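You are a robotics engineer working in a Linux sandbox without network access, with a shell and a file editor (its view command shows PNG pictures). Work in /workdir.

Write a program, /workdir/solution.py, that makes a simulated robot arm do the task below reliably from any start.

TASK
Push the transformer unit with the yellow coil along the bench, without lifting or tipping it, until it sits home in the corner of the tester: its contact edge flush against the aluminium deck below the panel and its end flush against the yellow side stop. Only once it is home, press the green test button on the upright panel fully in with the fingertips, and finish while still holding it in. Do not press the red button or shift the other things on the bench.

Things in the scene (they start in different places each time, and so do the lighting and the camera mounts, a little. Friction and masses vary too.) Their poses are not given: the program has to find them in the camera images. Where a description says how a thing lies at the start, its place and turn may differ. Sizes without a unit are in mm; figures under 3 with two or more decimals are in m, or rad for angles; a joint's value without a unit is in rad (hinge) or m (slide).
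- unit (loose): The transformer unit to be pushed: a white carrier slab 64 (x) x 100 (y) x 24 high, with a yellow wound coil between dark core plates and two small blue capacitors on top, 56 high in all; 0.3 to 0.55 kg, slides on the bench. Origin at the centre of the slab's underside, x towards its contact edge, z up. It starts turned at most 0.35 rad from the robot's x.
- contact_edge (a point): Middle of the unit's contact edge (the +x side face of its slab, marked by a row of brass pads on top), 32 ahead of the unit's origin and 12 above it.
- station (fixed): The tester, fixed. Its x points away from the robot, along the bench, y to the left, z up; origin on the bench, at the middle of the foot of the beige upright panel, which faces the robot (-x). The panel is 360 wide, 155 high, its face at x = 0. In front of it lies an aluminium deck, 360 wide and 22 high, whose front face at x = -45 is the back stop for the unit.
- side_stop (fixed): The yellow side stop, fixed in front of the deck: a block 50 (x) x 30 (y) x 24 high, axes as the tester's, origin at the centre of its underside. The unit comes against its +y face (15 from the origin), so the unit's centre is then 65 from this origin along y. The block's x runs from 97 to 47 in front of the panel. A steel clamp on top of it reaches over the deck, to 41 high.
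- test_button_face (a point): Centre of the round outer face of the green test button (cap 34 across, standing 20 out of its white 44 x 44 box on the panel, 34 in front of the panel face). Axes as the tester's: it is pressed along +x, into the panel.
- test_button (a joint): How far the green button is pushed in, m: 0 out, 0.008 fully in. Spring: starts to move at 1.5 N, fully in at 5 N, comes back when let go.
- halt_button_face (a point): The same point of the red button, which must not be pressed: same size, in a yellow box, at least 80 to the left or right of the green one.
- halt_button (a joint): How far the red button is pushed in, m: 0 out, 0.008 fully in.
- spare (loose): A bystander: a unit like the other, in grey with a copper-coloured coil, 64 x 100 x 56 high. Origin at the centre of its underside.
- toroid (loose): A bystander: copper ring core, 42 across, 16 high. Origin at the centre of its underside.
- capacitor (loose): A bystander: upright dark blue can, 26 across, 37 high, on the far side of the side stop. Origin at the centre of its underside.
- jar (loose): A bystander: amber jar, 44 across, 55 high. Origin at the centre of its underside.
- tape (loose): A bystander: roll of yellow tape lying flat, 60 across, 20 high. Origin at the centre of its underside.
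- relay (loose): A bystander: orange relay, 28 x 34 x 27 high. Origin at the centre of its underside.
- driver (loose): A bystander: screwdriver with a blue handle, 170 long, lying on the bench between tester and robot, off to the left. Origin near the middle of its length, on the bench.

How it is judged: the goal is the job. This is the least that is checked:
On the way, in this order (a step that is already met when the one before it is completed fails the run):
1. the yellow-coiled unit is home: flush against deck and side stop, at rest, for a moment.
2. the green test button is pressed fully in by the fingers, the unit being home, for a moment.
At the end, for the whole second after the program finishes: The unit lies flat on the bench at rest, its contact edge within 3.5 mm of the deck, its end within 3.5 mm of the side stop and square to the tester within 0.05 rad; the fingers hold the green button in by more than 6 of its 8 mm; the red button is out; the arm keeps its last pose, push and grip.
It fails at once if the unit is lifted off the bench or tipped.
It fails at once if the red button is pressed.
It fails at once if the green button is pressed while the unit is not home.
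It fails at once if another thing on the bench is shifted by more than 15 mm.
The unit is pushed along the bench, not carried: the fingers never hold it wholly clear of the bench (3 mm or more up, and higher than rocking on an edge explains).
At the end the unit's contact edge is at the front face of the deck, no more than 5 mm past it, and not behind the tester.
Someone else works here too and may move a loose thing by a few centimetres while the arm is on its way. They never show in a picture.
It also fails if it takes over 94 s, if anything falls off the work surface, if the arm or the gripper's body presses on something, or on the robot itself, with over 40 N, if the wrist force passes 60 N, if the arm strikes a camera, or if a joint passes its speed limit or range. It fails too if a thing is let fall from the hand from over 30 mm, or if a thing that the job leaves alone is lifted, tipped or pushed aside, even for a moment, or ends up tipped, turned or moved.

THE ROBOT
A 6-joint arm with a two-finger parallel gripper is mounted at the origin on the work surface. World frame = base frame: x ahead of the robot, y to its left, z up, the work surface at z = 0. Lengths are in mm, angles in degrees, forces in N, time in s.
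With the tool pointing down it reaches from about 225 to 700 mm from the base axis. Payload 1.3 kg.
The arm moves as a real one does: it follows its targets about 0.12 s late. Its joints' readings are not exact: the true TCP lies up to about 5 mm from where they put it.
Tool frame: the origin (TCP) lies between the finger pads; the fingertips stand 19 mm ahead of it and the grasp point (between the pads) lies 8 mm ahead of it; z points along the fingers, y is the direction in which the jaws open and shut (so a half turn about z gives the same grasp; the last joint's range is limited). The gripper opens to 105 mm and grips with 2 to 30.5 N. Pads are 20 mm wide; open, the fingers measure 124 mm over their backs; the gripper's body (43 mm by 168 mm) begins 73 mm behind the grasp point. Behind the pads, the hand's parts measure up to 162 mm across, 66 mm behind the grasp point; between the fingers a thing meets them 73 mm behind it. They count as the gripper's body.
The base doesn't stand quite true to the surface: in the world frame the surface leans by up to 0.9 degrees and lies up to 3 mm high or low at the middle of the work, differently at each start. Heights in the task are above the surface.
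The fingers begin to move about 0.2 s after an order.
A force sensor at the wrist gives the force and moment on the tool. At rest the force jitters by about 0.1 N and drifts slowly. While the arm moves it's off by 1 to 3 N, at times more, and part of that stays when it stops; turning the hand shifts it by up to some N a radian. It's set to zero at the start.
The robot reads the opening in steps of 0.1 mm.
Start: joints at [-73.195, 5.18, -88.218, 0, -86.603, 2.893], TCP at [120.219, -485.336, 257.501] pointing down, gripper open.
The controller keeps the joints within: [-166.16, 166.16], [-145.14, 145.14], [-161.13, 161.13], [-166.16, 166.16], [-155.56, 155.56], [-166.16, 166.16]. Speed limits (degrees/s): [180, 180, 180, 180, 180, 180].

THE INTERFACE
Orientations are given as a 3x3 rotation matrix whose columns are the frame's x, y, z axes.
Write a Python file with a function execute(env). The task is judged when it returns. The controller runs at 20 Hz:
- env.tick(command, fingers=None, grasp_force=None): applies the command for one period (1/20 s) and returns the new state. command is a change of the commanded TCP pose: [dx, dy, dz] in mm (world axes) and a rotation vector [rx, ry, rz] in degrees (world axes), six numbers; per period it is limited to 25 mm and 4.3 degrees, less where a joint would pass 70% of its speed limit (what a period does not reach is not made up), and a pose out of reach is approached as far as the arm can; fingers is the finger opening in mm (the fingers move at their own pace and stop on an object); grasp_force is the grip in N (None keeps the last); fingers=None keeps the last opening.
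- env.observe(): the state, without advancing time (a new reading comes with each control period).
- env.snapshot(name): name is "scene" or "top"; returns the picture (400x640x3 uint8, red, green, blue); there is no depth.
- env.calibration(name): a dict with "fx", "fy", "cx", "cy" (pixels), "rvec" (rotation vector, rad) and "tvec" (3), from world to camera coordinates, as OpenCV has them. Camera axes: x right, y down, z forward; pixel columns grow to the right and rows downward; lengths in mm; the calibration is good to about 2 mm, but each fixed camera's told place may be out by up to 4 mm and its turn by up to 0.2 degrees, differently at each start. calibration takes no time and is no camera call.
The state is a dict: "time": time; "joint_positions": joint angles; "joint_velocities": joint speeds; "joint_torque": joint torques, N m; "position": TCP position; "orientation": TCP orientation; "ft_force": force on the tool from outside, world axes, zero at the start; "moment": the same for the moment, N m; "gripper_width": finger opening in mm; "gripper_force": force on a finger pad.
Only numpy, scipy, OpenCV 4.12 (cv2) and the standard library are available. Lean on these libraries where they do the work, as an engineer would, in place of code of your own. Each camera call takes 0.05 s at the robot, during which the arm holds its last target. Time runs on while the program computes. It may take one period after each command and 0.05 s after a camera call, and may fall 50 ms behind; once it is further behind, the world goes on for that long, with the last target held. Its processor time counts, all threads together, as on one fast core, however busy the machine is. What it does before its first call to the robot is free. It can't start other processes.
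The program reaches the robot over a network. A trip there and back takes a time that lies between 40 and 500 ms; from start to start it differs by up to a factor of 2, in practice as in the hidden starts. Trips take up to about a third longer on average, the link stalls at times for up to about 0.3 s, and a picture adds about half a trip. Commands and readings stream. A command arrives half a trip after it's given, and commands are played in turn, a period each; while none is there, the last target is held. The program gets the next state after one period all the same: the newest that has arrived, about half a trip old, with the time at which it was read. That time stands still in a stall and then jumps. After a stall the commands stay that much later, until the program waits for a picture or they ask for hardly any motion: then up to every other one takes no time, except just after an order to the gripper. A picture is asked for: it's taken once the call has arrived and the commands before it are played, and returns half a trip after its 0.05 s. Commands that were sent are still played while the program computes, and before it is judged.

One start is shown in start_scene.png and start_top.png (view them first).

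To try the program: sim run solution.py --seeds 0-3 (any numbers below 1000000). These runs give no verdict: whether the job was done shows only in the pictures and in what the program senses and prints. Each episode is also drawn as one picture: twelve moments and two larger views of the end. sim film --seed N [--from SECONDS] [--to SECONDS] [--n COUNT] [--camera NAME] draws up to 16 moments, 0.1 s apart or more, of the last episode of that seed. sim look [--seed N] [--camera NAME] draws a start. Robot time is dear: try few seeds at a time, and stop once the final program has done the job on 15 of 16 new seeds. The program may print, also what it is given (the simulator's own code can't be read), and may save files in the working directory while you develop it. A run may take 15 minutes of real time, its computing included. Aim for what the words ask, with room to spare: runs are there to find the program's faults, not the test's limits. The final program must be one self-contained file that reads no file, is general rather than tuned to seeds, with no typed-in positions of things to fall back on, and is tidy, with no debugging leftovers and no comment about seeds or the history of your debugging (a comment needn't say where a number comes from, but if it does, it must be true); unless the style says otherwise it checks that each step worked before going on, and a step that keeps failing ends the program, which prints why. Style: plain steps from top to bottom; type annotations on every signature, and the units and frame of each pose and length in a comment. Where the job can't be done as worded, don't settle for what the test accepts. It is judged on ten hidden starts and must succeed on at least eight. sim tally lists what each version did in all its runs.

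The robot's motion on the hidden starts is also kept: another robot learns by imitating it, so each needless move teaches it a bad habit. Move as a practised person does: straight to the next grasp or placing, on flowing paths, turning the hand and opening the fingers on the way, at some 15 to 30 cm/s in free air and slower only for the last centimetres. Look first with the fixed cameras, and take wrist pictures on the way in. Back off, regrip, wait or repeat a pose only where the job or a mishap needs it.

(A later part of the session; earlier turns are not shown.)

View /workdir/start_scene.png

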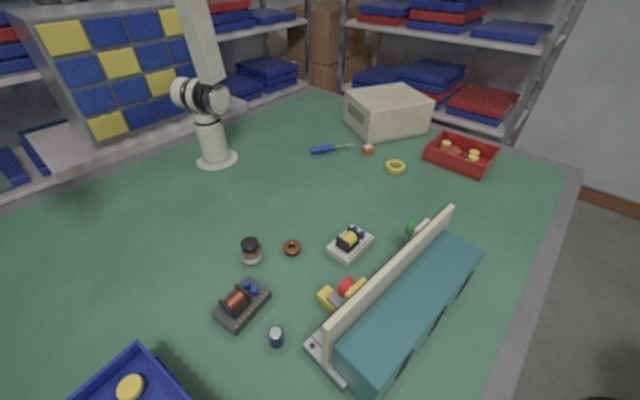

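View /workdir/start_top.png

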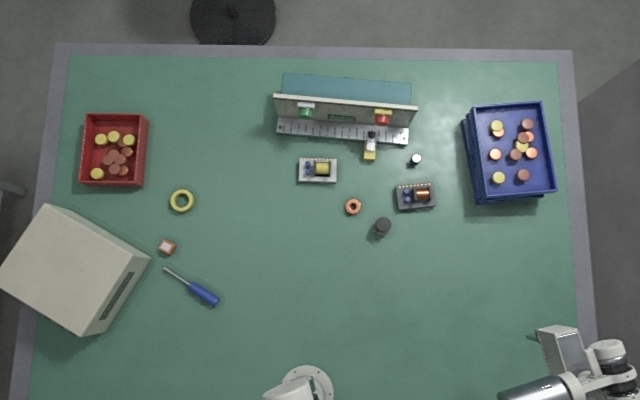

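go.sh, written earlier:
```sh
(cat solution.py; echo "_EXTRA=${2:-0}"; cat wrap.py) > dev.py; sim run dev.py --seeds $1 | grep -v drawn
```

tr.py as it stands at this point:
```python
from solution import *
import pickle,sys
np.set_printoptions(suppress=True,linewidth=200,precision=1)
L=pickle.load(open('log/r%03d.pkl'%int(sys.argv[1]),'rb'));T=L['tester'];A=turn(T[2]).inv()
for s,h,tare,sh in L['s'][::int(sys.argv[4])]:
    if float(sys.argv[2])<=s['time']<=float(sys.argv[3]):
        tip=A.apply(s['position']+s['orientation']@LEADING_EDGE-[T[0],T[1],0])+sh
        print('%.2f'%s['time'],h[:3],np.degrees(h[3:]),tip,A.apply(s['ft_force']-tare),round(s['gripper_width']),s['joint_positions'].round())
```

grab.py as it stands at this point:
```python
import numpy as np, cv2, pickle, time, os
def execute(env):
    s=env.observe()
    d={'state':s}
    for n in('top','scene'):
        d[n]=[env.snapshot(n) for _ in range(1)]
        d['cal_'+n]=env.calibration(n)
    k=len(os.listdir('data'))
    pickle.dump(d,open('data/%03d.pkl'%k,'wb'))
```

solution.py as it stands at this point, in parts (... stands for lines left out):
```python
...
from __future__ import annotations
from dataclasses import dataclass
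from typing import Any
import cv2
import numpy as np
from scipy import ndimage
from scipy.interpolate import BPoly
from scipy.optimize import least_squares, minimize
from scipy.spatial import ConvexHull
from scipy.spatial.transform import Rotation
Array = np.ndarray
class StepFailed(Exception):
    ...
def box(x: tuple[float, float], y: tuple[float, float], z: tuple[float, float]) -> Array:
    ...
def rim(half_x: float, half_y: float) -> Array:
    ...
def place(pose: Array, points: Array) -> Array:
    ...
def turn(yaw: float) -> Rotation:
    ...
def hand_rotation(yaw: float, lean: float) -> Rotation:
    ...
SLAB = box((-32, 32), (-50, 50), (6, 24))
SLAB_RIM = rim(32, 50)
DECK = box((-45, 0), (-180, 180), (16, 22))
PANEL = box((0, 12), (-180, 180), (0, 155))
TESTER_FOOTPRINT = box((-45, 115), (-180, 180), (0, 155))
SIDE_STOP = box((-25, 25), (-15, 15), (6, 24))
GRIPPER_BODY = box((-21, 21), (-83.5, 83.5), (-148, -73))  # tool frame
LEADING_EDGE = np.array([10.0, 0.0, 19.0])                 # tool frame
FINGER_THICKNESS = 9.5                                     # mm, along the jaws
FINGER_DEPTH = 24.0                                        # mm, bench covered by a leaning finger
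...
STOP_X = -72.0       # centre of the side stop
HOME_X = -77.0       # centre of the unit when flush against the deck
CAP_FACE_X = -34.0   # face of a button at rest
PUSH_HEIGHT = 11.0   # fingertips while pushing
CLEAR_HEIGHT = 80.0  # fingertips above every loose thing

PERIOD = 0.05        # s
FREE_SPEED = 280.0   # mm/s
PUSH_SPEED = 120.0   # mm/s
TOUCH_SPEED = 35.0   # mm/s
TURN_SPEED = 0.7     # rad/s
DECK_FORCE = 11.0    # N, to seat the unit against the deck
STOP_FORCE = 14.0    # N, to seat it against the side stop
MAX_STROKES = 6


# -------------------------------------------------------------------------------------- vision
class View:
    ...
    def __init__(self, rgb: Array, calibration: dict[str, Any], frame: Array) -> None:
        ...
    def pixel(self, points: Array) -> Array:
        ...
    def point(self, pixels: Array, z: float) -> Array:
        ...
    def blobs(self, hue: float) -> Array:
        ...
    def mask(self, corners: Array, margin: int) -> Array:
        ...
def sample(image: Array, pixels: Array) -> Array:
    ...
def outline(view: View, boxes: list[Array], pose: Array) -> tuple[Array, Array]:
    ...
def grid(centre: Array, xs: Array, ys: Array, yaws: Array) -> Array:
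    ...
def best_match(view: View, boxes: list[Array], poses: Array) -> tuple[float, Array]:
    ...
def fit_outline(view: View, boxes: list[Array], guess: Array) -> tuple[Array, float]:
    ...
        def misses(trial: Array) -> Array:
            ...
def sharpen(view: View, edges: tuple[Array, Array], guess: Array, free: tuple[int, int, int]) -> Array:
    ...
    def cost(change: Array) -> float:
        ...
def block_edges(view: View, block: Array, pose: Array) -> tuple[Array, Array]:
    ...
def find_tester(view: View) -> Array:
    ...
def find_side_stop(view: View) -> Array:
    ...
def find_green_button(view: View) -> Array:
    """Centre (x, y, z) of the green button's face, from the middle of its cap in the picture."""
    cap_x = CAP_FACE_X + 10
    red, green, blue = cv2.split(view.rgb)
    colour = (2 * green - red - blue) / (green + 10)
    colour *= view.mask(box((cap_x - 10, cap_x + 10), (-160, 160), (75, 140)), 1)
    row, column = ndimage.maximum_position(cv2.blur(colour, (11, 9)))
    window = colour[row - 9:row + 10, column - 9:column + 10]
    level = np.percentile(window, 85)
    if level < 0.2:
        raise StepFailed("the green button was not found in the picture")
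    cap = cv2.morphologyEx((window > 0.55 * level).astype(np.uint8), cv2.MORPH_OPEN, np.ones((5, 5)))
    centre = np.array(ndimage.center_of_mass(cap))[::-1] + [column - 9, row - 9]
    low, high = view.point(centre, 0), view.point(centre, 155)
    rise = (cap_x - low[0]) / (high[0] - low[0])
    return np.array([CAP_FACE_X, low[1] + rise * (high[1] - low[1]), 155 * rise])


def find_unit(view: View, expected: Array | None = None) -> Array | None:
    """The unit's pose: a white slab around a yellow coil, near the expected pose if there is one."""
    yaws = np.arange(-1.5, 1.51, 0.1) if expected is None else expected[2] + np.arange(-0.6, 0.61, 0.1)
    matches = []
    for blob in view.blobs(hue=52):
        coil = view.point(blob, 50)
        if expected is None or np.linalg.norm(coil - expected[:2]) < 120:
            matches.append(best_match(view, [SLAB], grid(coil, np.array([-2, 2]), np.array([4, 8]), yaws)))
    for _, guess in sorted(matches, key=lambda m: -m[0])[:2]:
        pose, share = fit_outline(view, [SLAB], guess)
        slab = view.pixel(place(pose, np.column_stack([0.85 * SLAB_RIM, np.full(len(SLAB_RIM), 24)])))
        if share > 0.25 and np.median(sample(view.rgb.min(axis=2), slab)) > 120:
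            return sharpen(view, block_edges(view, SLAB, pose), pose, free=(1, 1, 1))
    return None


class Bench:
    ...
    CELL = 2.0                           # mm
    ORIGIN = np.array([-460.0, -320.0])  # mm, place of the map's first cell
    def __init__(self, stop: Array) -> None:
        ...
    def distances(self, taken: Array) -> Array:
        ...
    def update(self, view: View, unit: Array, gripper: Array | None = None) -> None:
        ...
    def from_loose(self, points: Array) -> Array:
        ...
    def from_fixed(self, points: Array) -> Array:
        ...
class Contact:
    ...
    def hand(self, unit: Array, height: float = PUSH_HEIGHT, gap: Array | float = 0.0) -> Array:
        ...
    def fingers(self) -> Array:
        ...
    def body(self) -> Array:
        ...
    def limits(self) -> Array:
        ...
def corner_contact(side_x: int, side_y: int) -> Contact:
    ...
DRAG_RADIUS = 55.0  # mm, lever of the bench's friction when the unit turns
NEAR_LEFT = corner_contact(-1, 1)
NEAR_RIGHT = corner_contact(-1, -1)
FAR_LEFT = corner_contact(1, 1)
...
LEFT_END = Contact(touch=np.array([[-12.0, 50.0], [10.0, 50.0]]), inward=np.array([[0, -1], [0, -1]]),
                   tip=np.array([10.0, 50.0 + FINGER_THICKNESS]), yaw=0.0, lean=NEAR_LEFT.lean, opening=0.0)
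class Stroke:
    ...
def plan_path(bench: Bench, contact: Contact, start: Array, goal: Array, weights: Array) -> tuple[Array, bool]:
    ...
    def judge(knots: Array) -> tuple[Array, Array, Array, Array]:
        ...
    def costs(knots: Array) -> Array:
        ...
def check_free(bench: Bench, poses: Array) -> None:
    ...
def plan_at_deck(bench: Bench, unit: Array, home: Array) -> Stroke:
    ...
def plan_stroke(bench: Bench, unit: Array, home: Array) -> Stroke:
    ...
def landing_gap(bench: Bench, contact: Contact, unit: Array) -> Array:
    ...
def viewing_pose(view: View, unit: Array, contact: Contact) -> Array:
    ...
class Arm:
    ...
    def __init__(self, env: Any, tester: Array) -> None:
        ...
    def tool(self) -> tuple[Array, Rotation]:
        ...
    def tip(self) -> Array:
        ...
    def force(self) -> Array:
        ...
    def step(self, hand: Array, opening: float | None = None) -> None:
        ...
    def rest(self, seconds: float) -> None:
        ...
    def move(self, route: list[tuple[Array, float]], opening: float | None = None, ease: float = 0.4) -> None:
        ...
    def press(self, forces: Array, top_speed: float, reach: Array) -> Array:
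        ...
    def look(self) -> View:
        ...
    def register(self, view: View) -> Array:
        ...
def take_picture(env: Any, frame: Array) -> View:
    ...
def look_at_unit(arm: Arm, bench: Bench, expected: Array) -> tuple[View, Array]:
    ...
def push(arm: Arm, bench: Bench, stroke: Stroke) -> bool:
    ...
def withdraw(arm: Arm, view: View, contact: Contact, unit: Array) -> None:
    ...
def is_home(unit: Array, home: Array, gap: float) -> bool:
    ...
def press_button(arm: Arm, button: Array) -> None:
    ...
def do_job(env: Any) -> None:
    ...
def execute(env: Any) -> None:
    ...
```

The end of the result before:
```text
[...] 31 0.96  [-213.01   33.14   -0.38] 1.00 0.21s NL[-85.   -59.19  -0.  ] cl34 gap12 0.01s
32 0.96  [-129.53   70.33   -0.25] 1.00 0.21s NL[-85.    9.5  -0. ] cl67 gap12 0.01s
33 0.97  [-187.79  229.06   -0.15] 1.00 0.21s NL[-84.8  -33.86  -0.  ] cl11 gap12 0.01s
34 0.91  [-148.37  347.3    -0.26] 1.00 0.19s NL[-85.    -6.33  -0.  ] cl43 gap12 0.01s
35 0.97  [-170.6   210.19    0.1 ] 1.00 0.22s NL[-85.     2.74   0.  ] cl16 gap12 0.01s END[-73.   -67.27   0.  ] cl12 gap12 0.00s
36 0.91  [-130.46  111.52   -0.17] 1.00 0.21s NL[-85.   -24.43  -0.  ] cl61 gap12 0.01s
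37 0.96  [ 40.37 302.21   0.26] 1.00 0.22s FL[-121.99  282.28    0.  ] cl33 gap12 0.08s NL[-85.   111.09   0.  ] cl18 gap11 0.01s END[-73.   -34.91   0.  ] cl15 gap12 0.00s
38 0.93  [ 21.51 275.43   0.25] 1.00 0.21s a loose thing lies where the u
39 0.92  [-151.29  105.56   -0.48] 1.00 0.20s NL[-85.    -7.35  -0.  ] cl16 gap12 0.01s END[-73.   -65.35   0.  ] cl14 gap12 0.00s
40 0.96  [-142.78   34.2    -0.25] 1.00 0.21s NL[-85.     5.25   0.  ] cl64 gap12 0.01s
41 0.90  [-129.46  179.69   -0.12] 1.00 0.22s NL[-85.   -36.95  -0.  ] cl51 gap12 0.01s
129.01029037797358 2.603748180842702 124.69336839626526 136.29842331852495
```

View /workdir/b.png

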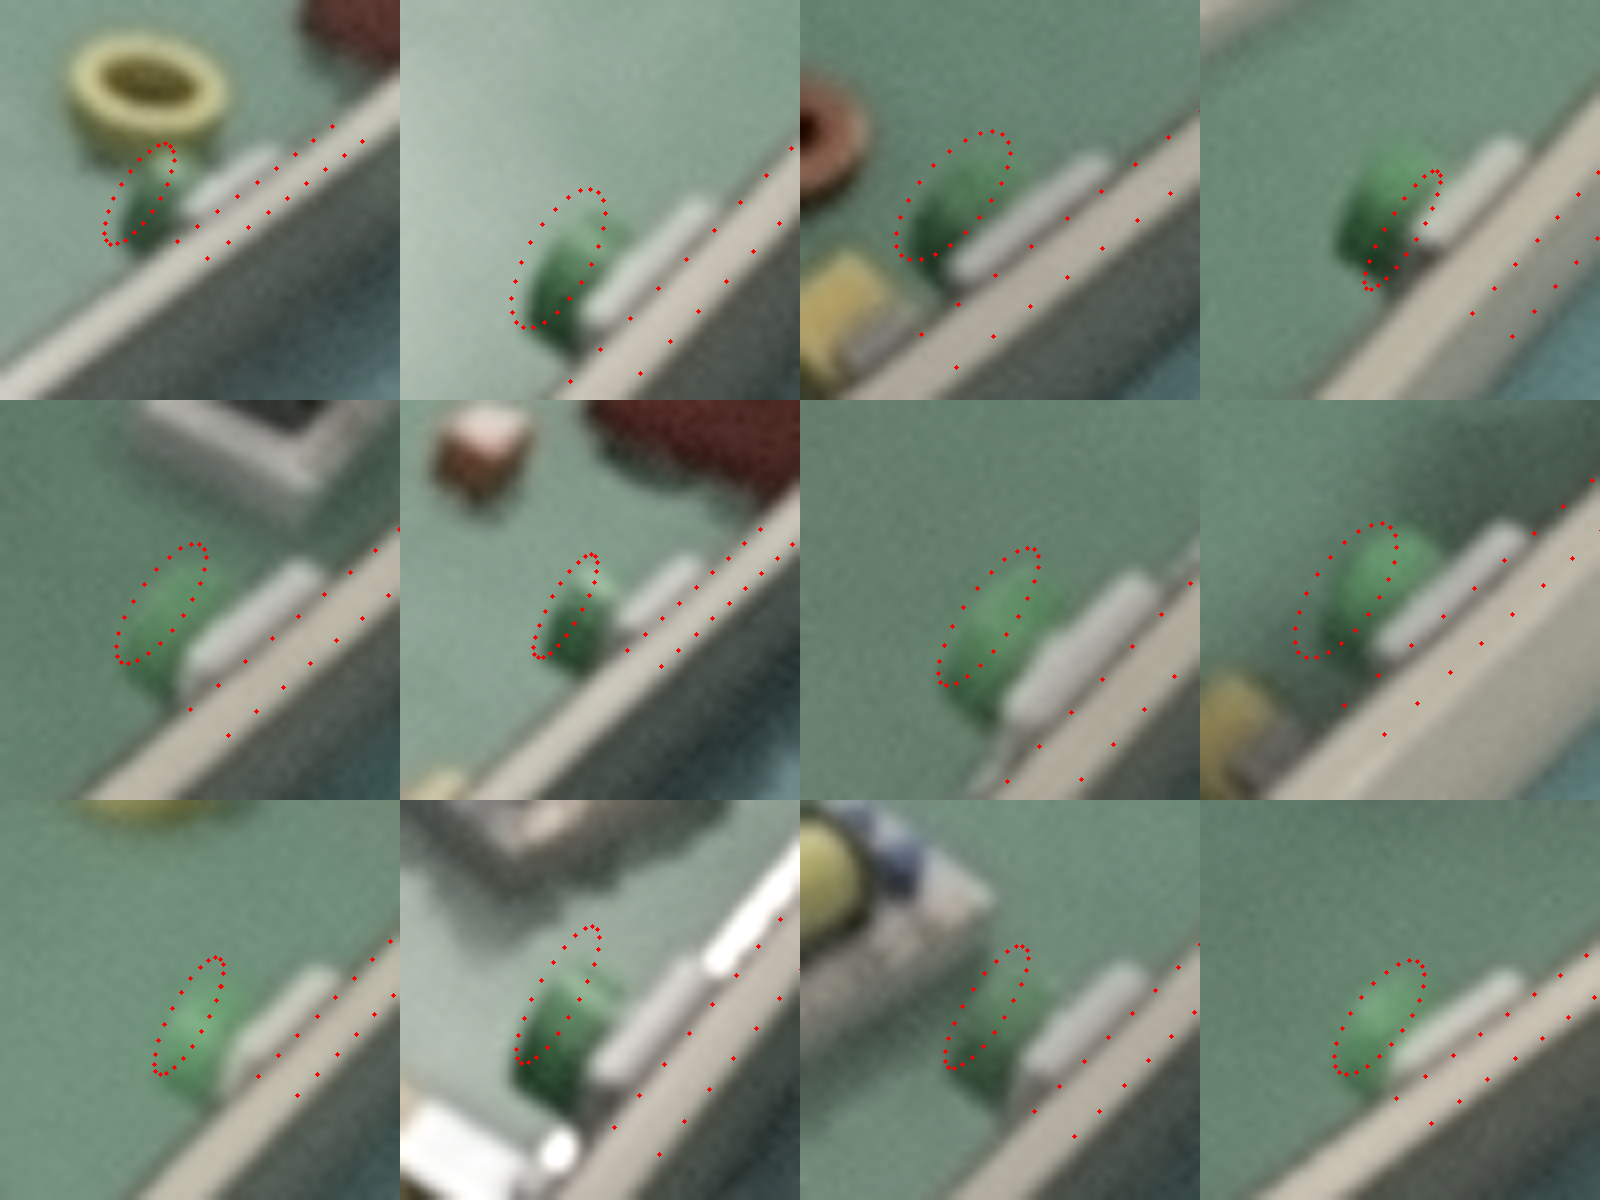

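```bash
cd /workdir; python3 - <<'E'
s=open('solution.py').read()
s=s.replace("    return np.array([CAP_FACE_X, low[1] + rise * (high[1] - low[1]), 155 * rise])","    # The colour shows mostly on the cap's lit upper side, about 8 mm above its axis.\n    return np.array([CAP_FACE_X, low[1] + rise * (high[1] - low[1]), 155 * rise - 8])")
open('solution.py','w').write(s)
E
sh go.sh 14,27,6,12 1
```

```text
seed 14: ran (31.29 s, 0.55 s of it while the program computed)
  peaks (forces smoothed over 0.04 s; joint_speed as a share of its limit): {'wrist_N': 20.83, 'joint_speed': 0.33}
  printed:
    look t4.6 unit [ 81.46 275.19   0.07] -exp [-0.   -0.02 -0.  ] share 0.96 shift [0.7  5.17]
     push FL [-121.99  255.26    0.  ] False t9.9 F [ 0.71  0.42 -1.3 ] Fzmax 1.1 tip-contact [-41.88 292.04   0.37] z 11.0
    look t13.0 unit [-119.92  254.96   -0.02] -exp [ 2.07 -0.31 -0.02] share 1.00 shift [0.72 6.14]
        pre unit-nominal [ 0.63 -2.59 -0.06] unit-home [-7.25 48.57 -0.06]
        post unit-nominal [ 0.04 -1.06 -0.03] unit-home [-0.98 47.85 -0.03]
     push NL [-85.    13.39  -0.  ] False t18.4 F [-10.73  -1.68   8.45] Fzmax 9.0 tip-contact [-1.02 48.91 -1.07] z 11.0
    look t20.1 unit [-78.47  11.84  -0.04] -exp [-1.47 -1.55 -0.04] share 0.61 shift [1.58 3.4 ]
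        pre unit-nominal [-0.75 -0.95 -0.01] unit-home [ 2.85  8.34 -0.01]
        post unit-nominal [ 0.17  0.76 -0.02] unit-home [ 8.16  0.42 -0.02]
     push END [-73.   -28.62   0.  ] True t24.5 F [-4.35 13.75  5.11] Fzmax 5.1 tip-contact [ 8.   -0.34  0.37] z 11.0
    look t26.4 unit [-76.06 -36.07   0.  ] -exp [0.94 0.55 0.  ] share 0.50 shift [2.26 3.48]
    Done: the unit is home and the green button is held in.
    end tip [-23.57 -96.42 119.19] F [-17.55   2.89  10.47] q [ -20.    4. -109.   18.  -41.  -34.]
    log 11
seed 27: ran (22.3 s, 0.53 s of it while the program computed)
  peaks (forces smoothed over 0.04 s; joint_speed as a share of its limit): {'wrist_N': 23.92, 'joint_speed': 0.43}; upsets: ['unit was moved 32 mm at 2.2 s']
  printed:
    look t3.6 unit [-252.59  -57.99   -0.64] -exp [-27.11  17.26  -0.01] share 0.77 shift [ 4.44 -1.36]
     push NR [-217.68   33.24   -0.  ] False t8.2 F [0.31 0.57 0.89] Fzmax 2.5 tip-contact [-139.15   45.97    1.5 ] z 11.0
    look t11.4 unit [-217.51   31.31   -0.01] -exp [ 0.16 -1.93 -0.01] share 0.98 shift [4.33 0.83]
        pre unit-nominal [ 0.27 -1.01 -0.05] unit-home [-7.71 12.55 -0.05]
        post unit-nominal [-0.16  0.99 -0.02] unit-home [ 1.81  0.97 -0.02]
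     push NL [-85.    -6.75  -0.  ] True t16.8 F [-11.54  11.86   7.35] Fzmax 12.8 tip-contact [ 1.98 -0.02  0.28] z 11.0
    Stopped: the unit is no longer to be seen.
    end tip [-213.64   74.17   81.04] F [ 0.23 -0.81 -0.08] q [  34.    4. -114.  -23.  -58.   83.]
    log 10
seed 6: ran (18.37 s, 0.35 s of it while the program computed)
  peaks (forces smoothed over 0.04 s; joint_speed as a share of its limit): {'wrist_N': 23.28, 'joint_speed': 0.46}
  printed:
    look t4.5 unit [-92.51 247.18  -0.64] -exp [-0.09  0.14  0.  ] share 1.00 shift [0.46 1.05]
        pre unit-nominal [ 0.62 -0.22 -0.01] unit-home [-8.35 13.07 -0.01]
        post unit-nominal [ 0.19  0.9  -0.  ] unit-home [ 1.88  0.21 -0.  ]
     push NL [-85.   -16.57   0.  ] True t10.9 F [-15.24  11.55  14.72] Fzmax 15.2 tip-contact [ 1.69 -0.69  1.56] z 11.0
    look t12.7 unit [-76.25 -30.51  -0.01] -exp [ 0.75  0.08 -0.01] share 0.44 shift [1.64 0.19]
    Done: the unit is home and the green button is held in.
    end tip [-22.16 -50.72 124.02] F [-16.27   1.59   7.21] q [-14.  19. -91.  10. -41. -18.]
    log 9
seed 12: ran (17.42 s, 0.33 s of it while the program computed)
  peaks (forces smoothed over 0.04 s; joint_speed as a share of its limit): {'wrist_N': 24.43, 'joint_speed': 0.46}
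  printed:
    look t4.0 unit [-157.35  198.51    0.7 ] -exp [ 0.12 -0.07  0.  ] share 0.94 shift [0.9  2.17]
        pre unit-nominal [ 0.04  0.62 -0.01] unit-home [-8.09 14.65 -0.01]
        post unit-nominal [-1.24  1.67 -0.  ] unit-home [ 0.26  1.1  -0.  ]
     push NL [-85.   -46.73  -0.  ] True t10.4 F [-15.66  12.28  14.41] Fzmax 14.4 tip-contact [ 1.51 -0.58 -0.67] z 11.0
    look t12.1 unit [-74.8  -58.85   0.02] -exp [2.2  1.9  0.02] share 0.44 shift [1.83 1.47]
    Done: the unit is home and the green button is held in.
    end tip [-24.98 -68.97 118.13] F [-14.78   1.09   7.13] q [-12.  16. -96.   7. -39. -13.]
    log 8
4 run
```

```bash
cd /workdir; cat > t15.py <<'E'
from solution import *
import pickle
L=pickle.load(open('log/r010.pkl','rb'));T=[]
for p,s in L['pics'][-3:]:
    v=View(p,L['cal'],L['tester']);c=v.pixel(np.r_[L['home'][:2],24]).astype(int);T.append(cv2.resize(p[c[1]-45:c[1]+45,c[0]-45:c[0]+45,::-1],None,fx=7,fy=7,interpolation=2))
    print([ (v.point(b,50)-L['home'][:2]).round() for b in v.blobs(52)],v.rgb[c[1]-2,c[0]+3])
    q,sh=fit_outline(v,[SLAB],L['home']);print(q,sh,np.median(sample(v.rgb.min(axis=2),v.pixel(place(q,np.column_stack([0.85 * SLAB_RIM, np.full(len(SLAB_RIM), 24)]))))))
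cv2.imwrite('a.png',np.hstack(T))
E
python3 t15.py; python3 tr.py 8 7.5 12 2
```

View /workdir/a.png

```text
[array([108.,  92.]), array([ 111., -569.]), array([ 30., 474.]), array([ 27., 417.]), array([  57., -636.]), array([ -3., -13.]), array([-18., -66.]), array([-69., 489.]), array([ -32., -570.]), array([-164.,  234.])] [135.15549  128.99123   76.229576]
[-7.64030903e+01 -1.94874371e+01  6.52056293e-02] 0.4444444444444444 108.2786
[array([108.,  92.]), array([ 111., -569.]), array([ 30., 474.]), array([ 27., 417.]), array([  57., -636.]), array([ -3., -13.]), array([-17., -66.]), array([-69., 489.]), array([ -32., -570.])] [135.30426 128.58394  75.65805]
[-7.56687509e+01 -1.91790193e+01  4.24949303e-02] 0.5185185185185185 119.3618
[array([108.,  92.]), array([ 111., -569.]), array([ 30., 474.]), array([ 27., 417.]), array([  57., -636.]), array([ -3., -13.]), array([-18., -65.]), array([-69., 489.]), array([ -32., -570.])] [141.04346 134.04433  79.03508]
[-7.55586305e+01 -1.92074648e+01  3.79294084e-02] 0.5185185185185185 118.43504
7.51 [-96.6 -19.2  11. ] [-34.5  20. ] [-98.   -6.2  11.2] [0.5 0.9 1.6] 73 [   2.   20. -105.  -19.  -41.   51.]
7.60 [-96.3 -22.7  11. ] [-34.7  20. ] [-97.4 -12.   11.3] [0.1 0.7 2.5] 73 [   1.   20. -105.  -19.  -41.   51.]
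7.70 [-96.1 -25.5  11. ] [-34.9  20. ] [-96.9 -16.8  11.3] [0.1 1.1 1.5] 73 [   0.   20. -105.  -19.  -41.   50.]
7.81 [-96.  -26.6  11. ] [-35.  20.] [-96.6 -20.7  11.3] [-0.4  1.9  1.2] 73 [   0.   20. -105.  -19.  -41.   50.]
7.90 [-96.  -26.7  11. ] [-35.  20.] [-96.3 -23.6  11.3] [-0.2  1.   1. ] 73 [  -0.   20. -105.  -19.  -41.   50.]
7.98 [-96.  -26.7  11. ] [-35.  20.] [-96.2 -25.6  11.3] [-0.5  1.   1.1] 73 [  -0.   20. -105.  -19.  -41.   50.]
8.10 [-96.  -26.7  11. ] [-35.  20.] [-96.1 -26.7  11.3] [-0.6  1.1  1.3] 73 [  -1.   20. -104.  -19.  -41.   50.]
8.40 [-94.7 -28.   11. ] [-35.  20.] [-96.1 -26.7  11.3] [-0.5  1.1  1.3] 73 [  -1.   20. -104.  -19.  -41.   50.]
8.50 [-93.3 -29.3  11. ] [-35.  20.] [-96.  -26.8  11.3] [-0.8  1.4  1.4] 73 [  -1.   20. -104.  -19.  -41.   50.]
8.60 [-92.1 -30.6  11. ] [-35.  20.] [-95.1 -27.8  11.1] [-1.4  0.8  1.3] 73 [  -1.   20. -104.  -18.  -41.   50.]
8.69 [-90.8 -31.9  11. ] [-35.  20.] [-93.7 -29.1  11.1] [-1.4  1.   1.4] 73 [  -1.   20. -104.  -18.  -41.   50.]
8.81 [-89.6 -33.2  11. ] [-35.  20.] [-92.2 -30.7  11.2] [-1.2  1.1  1.6] 73 [  -1.   21. -104.  -18.  -41.   49.]
8.91 [-88.3 -34.5  11. ] [-35.  20.] [-90.9 -32.   11.2] [-1.5  0.8  1.6] 73 [  -1.   21. -103.  -18.  -41.   49.]
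9.00 [-87.1 -35.8  11. ] [-35.  20.] [-89.8 -33.1  11.2] [-1.   0.9  1.3] 73 [  -1.   21. -103.  -18.  -41.   49.]
9.10 [-85.8 -37.1  11. ] [-35.  20.] [-88.5 -34.4  11.2] [-0.9  0.8  1.4] 73 [  -1.   21. -103.  -18.  -41.   49.]
9.20 [-84.6 -38.4  11. ] [-35.  20.] [-87.7 -35.6  11. ] [-3.2  1.4  2.3] 73 [  -2.   21. -103.  -18.  -41.   49.]
9.30 [-83.7 -39.6  11. ] [-35.  20.] [-87.  -36.6  10.6] [-6.2  3.6  4.4] 73 [  -2.   22. -103.  -18.  -41.   48.]
9.39 [-83.3 -40.6  11. ] [-35.  20.] [-86.7 -37.2  10.5] [-11.    5.7   8.4] 73 [  -2.   22. -102.  -18.  -41.   48.]
9.51 [-83.4 -41.4  11. ] [-35.  20.] [-86.5 -37.9  10.4] [-14.8   7.4  11.5] 73 [  -2.   22. -102.  -18.  -41.   48.]
9.60 [-83.8 -42.   11. ] [-35.  20.] [-86.5 -38.4  10.4] [-15.7   7.9  12.2] 73 [  -2.   22. -102.  -18.  -41.   48.]
9.70 [-84.2 -42.7  11. ] [-35.  20.] [-86.5 -39.4  10.4] [-13.2   6.6  10.3] 73 [  -2.   22. -102.  -18.  -41.   48.]
9.78 [-84.5 -43.4  11. ] [-35.  20.] [-86.6 -40.2  10.4] [-11.6   6.1   9.2] 73 [  -2.   22. -102.  -18.  -41.   48.]
9.90 [-84.6 -44.2  11. ] [-35.  20.] [-86.6 -41.1  10.4] [-12.    6.    9.4] 73 [  -2.   22. -102.  -18.  -41.   48.]
10.00 [-84.7 -44.9  11. ] [-35.  20.] [-86.5 -41.2  10.4] [-13.1   8.5  11.1] 73 [  -2.   22. -102.  -18.  -41.   47.]
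10.10 [-85.  -45.4  11. ] [-35.  20.] [-86.5 -41.3  10.4] [-14.   10.1  12.1] 73 [  -2.   22. -102.  -17.  -41.   47.]
10.21 [-85.2 -45.6  11. ] [-35.  20.] [-86.5 -41.3  10.3] [-14.8  11.3  13.4] 73 [  -2.   22. -102.  -17.  -41.   47.]
10.30 [-85.2 -45.6  11. ] [-35.  20.] [-86.5 -41.3  10.3] [-15.4  12.2  14. ] 73 [  -2.   22. -102.  -17.  -41.   47.]
10.59 [-85.2 -45.6  11.3] [-35.  20.] [-86.5 -41.3  10.3] [-15.7  12.2  14.5] 73 [  -2.   22. -102.  -17.  -41.   47.]
10.69 [-85.5 -44.6  11.9] [-35.  20.] [-86.5 -41.3  10.3] [-15.6  12.3  14.4] 73 [  -2.   22. -102.  -17.  -41.   47.]
10.78 [-86.1 -41.7  12.5] [-35.  20.] [-86.5 -41.3  10.3] [-15.7  12.2  14.5] 73 [  -2.   22. -102.  -17.  -41.   47.]
10.89 [-87.3 -37.9  13.1] [-35.  20.] [-86.5 -41.3  10.4] [-14.6  11.7  12.2] 73 [  -2.   22. -102.  -17.  -41.   47.]
10.98 [-89.1 -34.4  13.7] [-35.  20.] [-86.6 -41.1  10.5] [-7.9  4.6  6.2] 73 [  -2.   22. -102.  -18.  -41.   47.]
11.08 [-91.  -31.4  14. ] [-35.  20.] [-87.  -40.4  10.7] [-0.5 -0.7 -0.4] 73 [  -2.   22. -102.  -18.  -41.   48.]
11.20 [-91.9 -30.   23.5] [-35.  20.] [-88.5 -36.7  12.1] [ 0.2 -1.  -0.5] 73 [  -2.   21. -103.  -18.  -41.   49.]
11.29 [-92.4 -29.6  40.5] [-35.  20.] [-90.3 -33.3  13.8] [-0.3  0.5 -1.3] 73 [  -1.   21. -103.  -18.  -41.   49.]
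11.40 [-98.3 -26.7  56. ] [-35.  20.] [-92.7 -31.2  22.9] [-1.2  1.5 -1.5] 73 [  -1.   20. -103.  -18.  -43.   49.]
11.49 [-112.5  -19.6   67.9] [-35.  20.] [-95.3 -30.3  36.1] [-1.8 -0.6 -0.5] 73 [  -1.   18. -103.  -17.  -44.   48.]
11.58 [-126.2  -12.9   76.5] [-35.  20.] [-97.3 -27.8  53.2] [ 0.3 -0.2  2.5] 73 [  -1.   16. -104.  -17.  -46.   48.]
11.68 [-131.4  -10.3   79.8] [-35.  20.] [-108.2  -21.5   67.5] [-0.9  0.3  0.6] 73 [   0.   13. -105.  -17.  -47.   48.]
11.79 [-131.8  -10.1   80. ] [-35.  20.] [-122.8  -14.2   77. ] [-1.5  0.2 -0.8] 73 [   1.   10. -107.  -17.  -48.   49.]
11.89 [-131.8  -10.1   80. ] [-35.  20.] [-129.1  -10.8   81.3] [-0.4  0.3 -0.3] 73 [   2.    8. -108.  -17.  -48.   49.]
```

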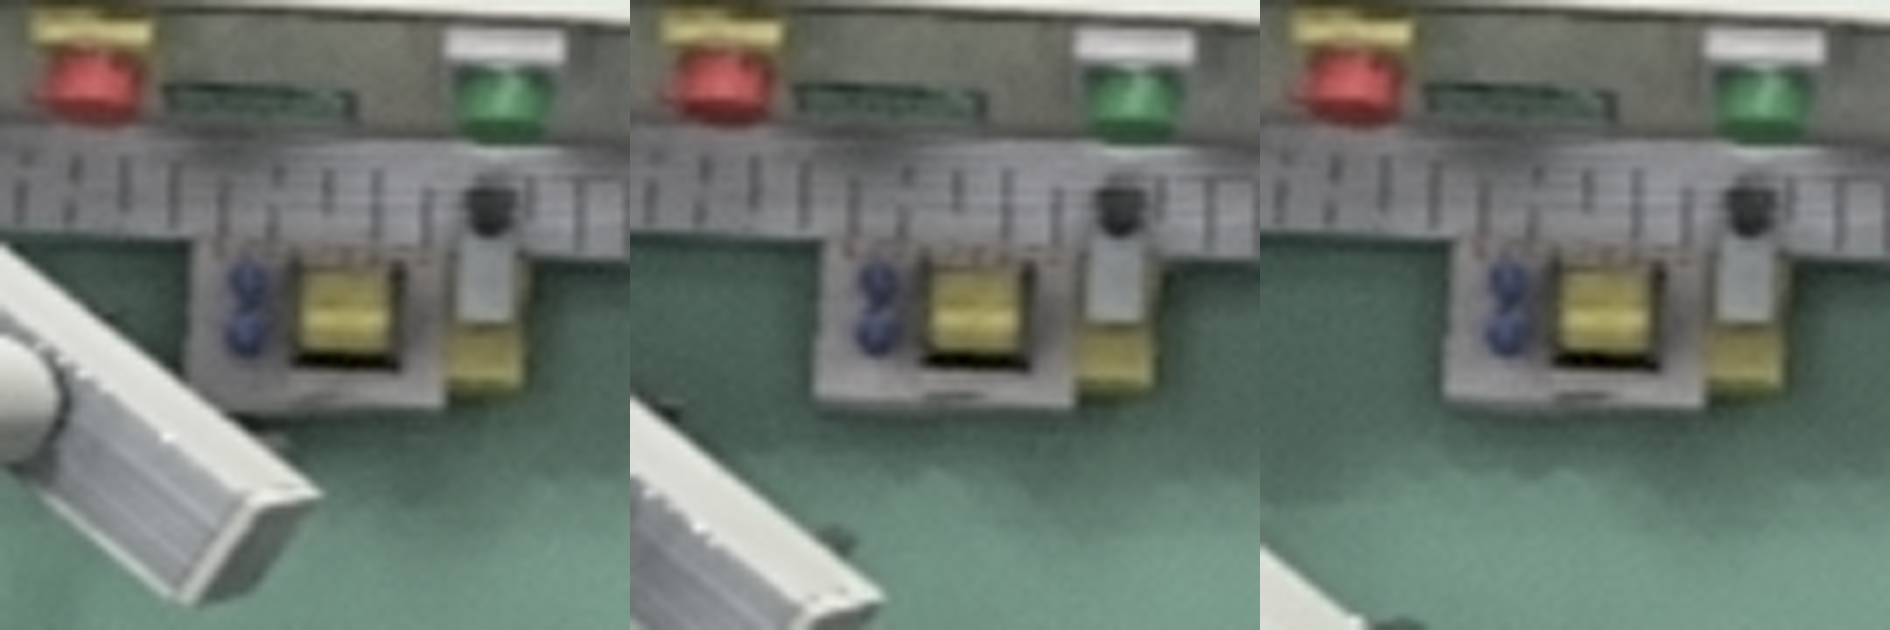

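```bash
cd /workdir; python3 - <<'E'
s=open('solution.py').read()
def rep(a,b):
    global s
    assert s.count(a)==1,a
    s=s.replace(a,b)
rep("""        slab = view.pixel(place(pose, np.column_stack([0.85 * SLAB_RIM, np.full(len(SLAB_RIM), 24)])))
        if share > 0.25 and np.median(sample(view.rgb.min(axis=2), slab)) > 120:
""","""        rings = (np.column_stack([size * SLAB_RIM, np.full(len(SLAB_RIM), 24)]) for size in (0.85, 1.25))
        slab, around = (np.median(sample(view.rgb[..., 0], view.pixel(place(pose, ring)))) for ring in rings)
        if share > 0.25 and (slab > around or expected is not None):  # the spare unit is darker than the bench
""")
rep("TURN_SPEED = 0.7 ","TURN_SPEED = 0.85")
open('solution.py','w').write(s)
E
cat > t16.py <<'E'
from solution import *
import pickle
np.set_printoptions(suppress=True,precision=1)
for k,t in((5,3.1),(7,2.8),(10,2.2)):
    L=pickle.load(open('log/r%03d.pkl'%k,'rb'));u=place(L['tester'],find_unit(View(L['pics'][0][0],L['cal'],L['tester']))[None])[0];u[2]=0
    for tt in(t,L['pics'][1][1]['time']):
        s=min(L['s'],key=lambda s:abs(s[0]['time']-tt))[0];print(k,tt,np.linalg.norm(s['position']-u).round(),np.linalg.norm((s['position']-u)[:2]).round())
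for k in(13,22,38):
    d=pickle.load(open('data/%03d.pkl'%k,'rb'));s=find_tester(View(d['top'][0],d['cal_top'],np.zeros(3)));v=View(d['top'][0],d['cal_top'],s);st=find_side_stop(v);B=Bench(st);B.update(v,find_unit(v));h=np.array([-77,st[1]+65,0])
    print(k,[v.point(b,12)-h[:2] for b in v.blobs(18) if np.linalg.norm(v.point(b,12)-h[:2])<100],B.from_loose(place(h,SLAB_RIM)).min())
E
python3 t16.py; sh go.sh 27,13,30,23
```

```text
5 3.1 215.0 168.0
5 4.1417 111.0 58.0
7 2.8 309.0 267.0
7 4.2667 108.0 52.0
10 2.2 291.0 238.0
10 3.6417 109.0 51.0
13 [array([92.7,  8.1]), array([-57.2,   0.4])] 0.0
22 [array([-27.3,  49.2])] -19.61369
38 [array([-52.4,  -9.9])] -5.871544
seed 27: ran (22.37 s, 0.48 s of it while the program computed)
  peaks (forces smoothed over 0.04 s; joint_speed as a share of its limit): {'wrist_N': 24.26, 'joint_speed': 0.53}; upsets: ['unit was moved 32 mm at 2.2 s']
  printed:
    look t3.6 unit [-252.59  -57.99   -0.64] -exp [-27.11  17.26  -0.01] share 0.77 shift [ 4.44 -1.36]
     push NR [-217.68   33.24   -0.  ] False t7.8 F [-1.09  0.27  0.13] Fzmax 2.5 tip-contact [-139.73   50.11    1.62] z 11.0
    look t10.5 unit [-217.99   31.58   -0.02] -exp [-0.31 -1.67 -0.02] share 0.98 shift [4.25 0.49]
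     push NL [-85.    -6.75  -0.  ] True t15.6 F [-11.45  10.88   6.89] Fzmax 13.2 tip-contact [ 1.94 -0.35  0.52] z 11.0
    look t17.2 unit [-75.92 -19.61   0.04] -exp [1.08 1.15 0.04] share 0.44 shift [6.97 2.47]
    Done: the unit is home and the green button is held in.
    end tip [-22.46 -91.47 122.11] F [-18.16   0.19   8.75] q [   3.   11. -102.   -4.  -37.    7.]
    log 13
seed 13: ran (28.22 s, 0.36 s of it while the program computed)
  peaks (forces smoothed over 0.04 s; joint_speed as a share of its limit): {'wrist_N': 23.75, 'joint_speed': 0.39}; upsets: ['unit was moved 32 mm at 3.3 s']
  printed:
    look t4.7 unit [-21.75 275.68  -0.24] -exp [-16.47 -27.78  -0.01] share 1.00 shift [10.64  8.18]
     push FL [-122.    255.75   -0.  ] False t8.8 F [ 1.92 -1.7   0.65] Fzmax 1.5 tip-contact [-37.1  262.22   1.65] z 11.0
    look t11.8 unit [-120.93  254.21    0.06] -exp [ 1.07 -1.55  0.06] share 0.91 shift [10.72  9.58]
     push NL [-85.    82.96   0.  ] False t15.8 F [-8.34 -1.54  5.42] Fzmax 5.4 tip-contact [-1.28 88.52  1.12] z 11.0
    look t17.3 unit [-79.75  78.39  -0.05] -exp [-2.75 -4.57 -0.05] share 0.69 shift [10.53  6.45]
     push END [-73.     0.96   0.  ] True t21.2 F [-1.6  11.18  0.33] Fzmax 2.9 tip-contact [8.13 0.53 1.31] z 11.0
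    look t23.3 unit [-76.11  -7.09   0.01] -exp [ 0.89 -0.05  0.01] share 0.50 shift [11.44  3.17]
    Done: the unit is home and the green button is held in.
    end tip [-21.48  94.42 123.36] F [-20.97   0.22  11.93] q [   4.    8. -106.   -5.  -37.    9.]
    log 15
seed 30: ran (23.4 s, 0.43 s of it while the program computed)
  peaks (forces smoothed over 0.04 s; joint_speed as a share of its limit): {'wrist_N': 24.03, 'joint_speed': 0.4}
  printed:
    look t4.5 unit [-51.5  268.84   0.54] -exp [-0.08  0.01  0.  ] share 0.98 shift [-1.23  0.16]
     push FL [-122.11  223.98    0.07] False t8.3 F [ 0.71  0.16 -0.81] Fzmax 1.8 tip-contact [-47.07 242.54  -0.43] z 11.0
    look t11.2 unit [-120.69  224.58    0.01] -exp [ 1.42  0.6  -0.06] share 0.83 shift [-0.06  1.02]
     push NL [-85.    -0.54   0.  ] True t16.8 F [-14.66  10.65  11.77] Fzmax 11.8 tip-contact [ 1.76 -1.28 -1.38] z 11.0
    look t18.4 unit [-76.45 -13.85  -0.02] -exp [ 0.55  0.7  -0.02] share 0.48 shift [-0.3 -0.5]
    Done: the unit is home and the green button is held in.
    end tip [-25.51  64.45 117.24] F [-15.74   0.19   7.64] q [  5.  15. -98.  -3. -37.   6.]
    log 14
seed 23: ran (16.38 s, 0.25 s of it while the program computed)
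  peaks (forces smoothed over 0.04 s; joint_speed as a share of its limit): {'wrist_N': 30.67, 'joint_speed': 0.47}; upsets: ['unit was moved 27 mm at 2.5 s']
  printed:
    look t3.9 unit [-210.56  -18.43    0.09] -exp [20.14 17.95  0.01] share 1.00 shift [3.89 0.9 ]
     push NL [-85.    -2.27   0.  ] True t9.3 F [-16.04  10.95  10.69] Fzmax 16.4 tip-contact [2.25 0.37 1.05] z 11.0
    look t10.9 unit [-75.48 -14.87  -0.02] -exp [ 1.52  1.4  -0.02] share 0.41 shift [7.25 2.  ]
    Done: the unit is home and the green button is held in.
    end tip [-21.64 -80.27 123.97] F [-19.25  -0.36   9.81] q [   9.   10. -104.  -10.  -38.   19.]
    log 12
4 run
```

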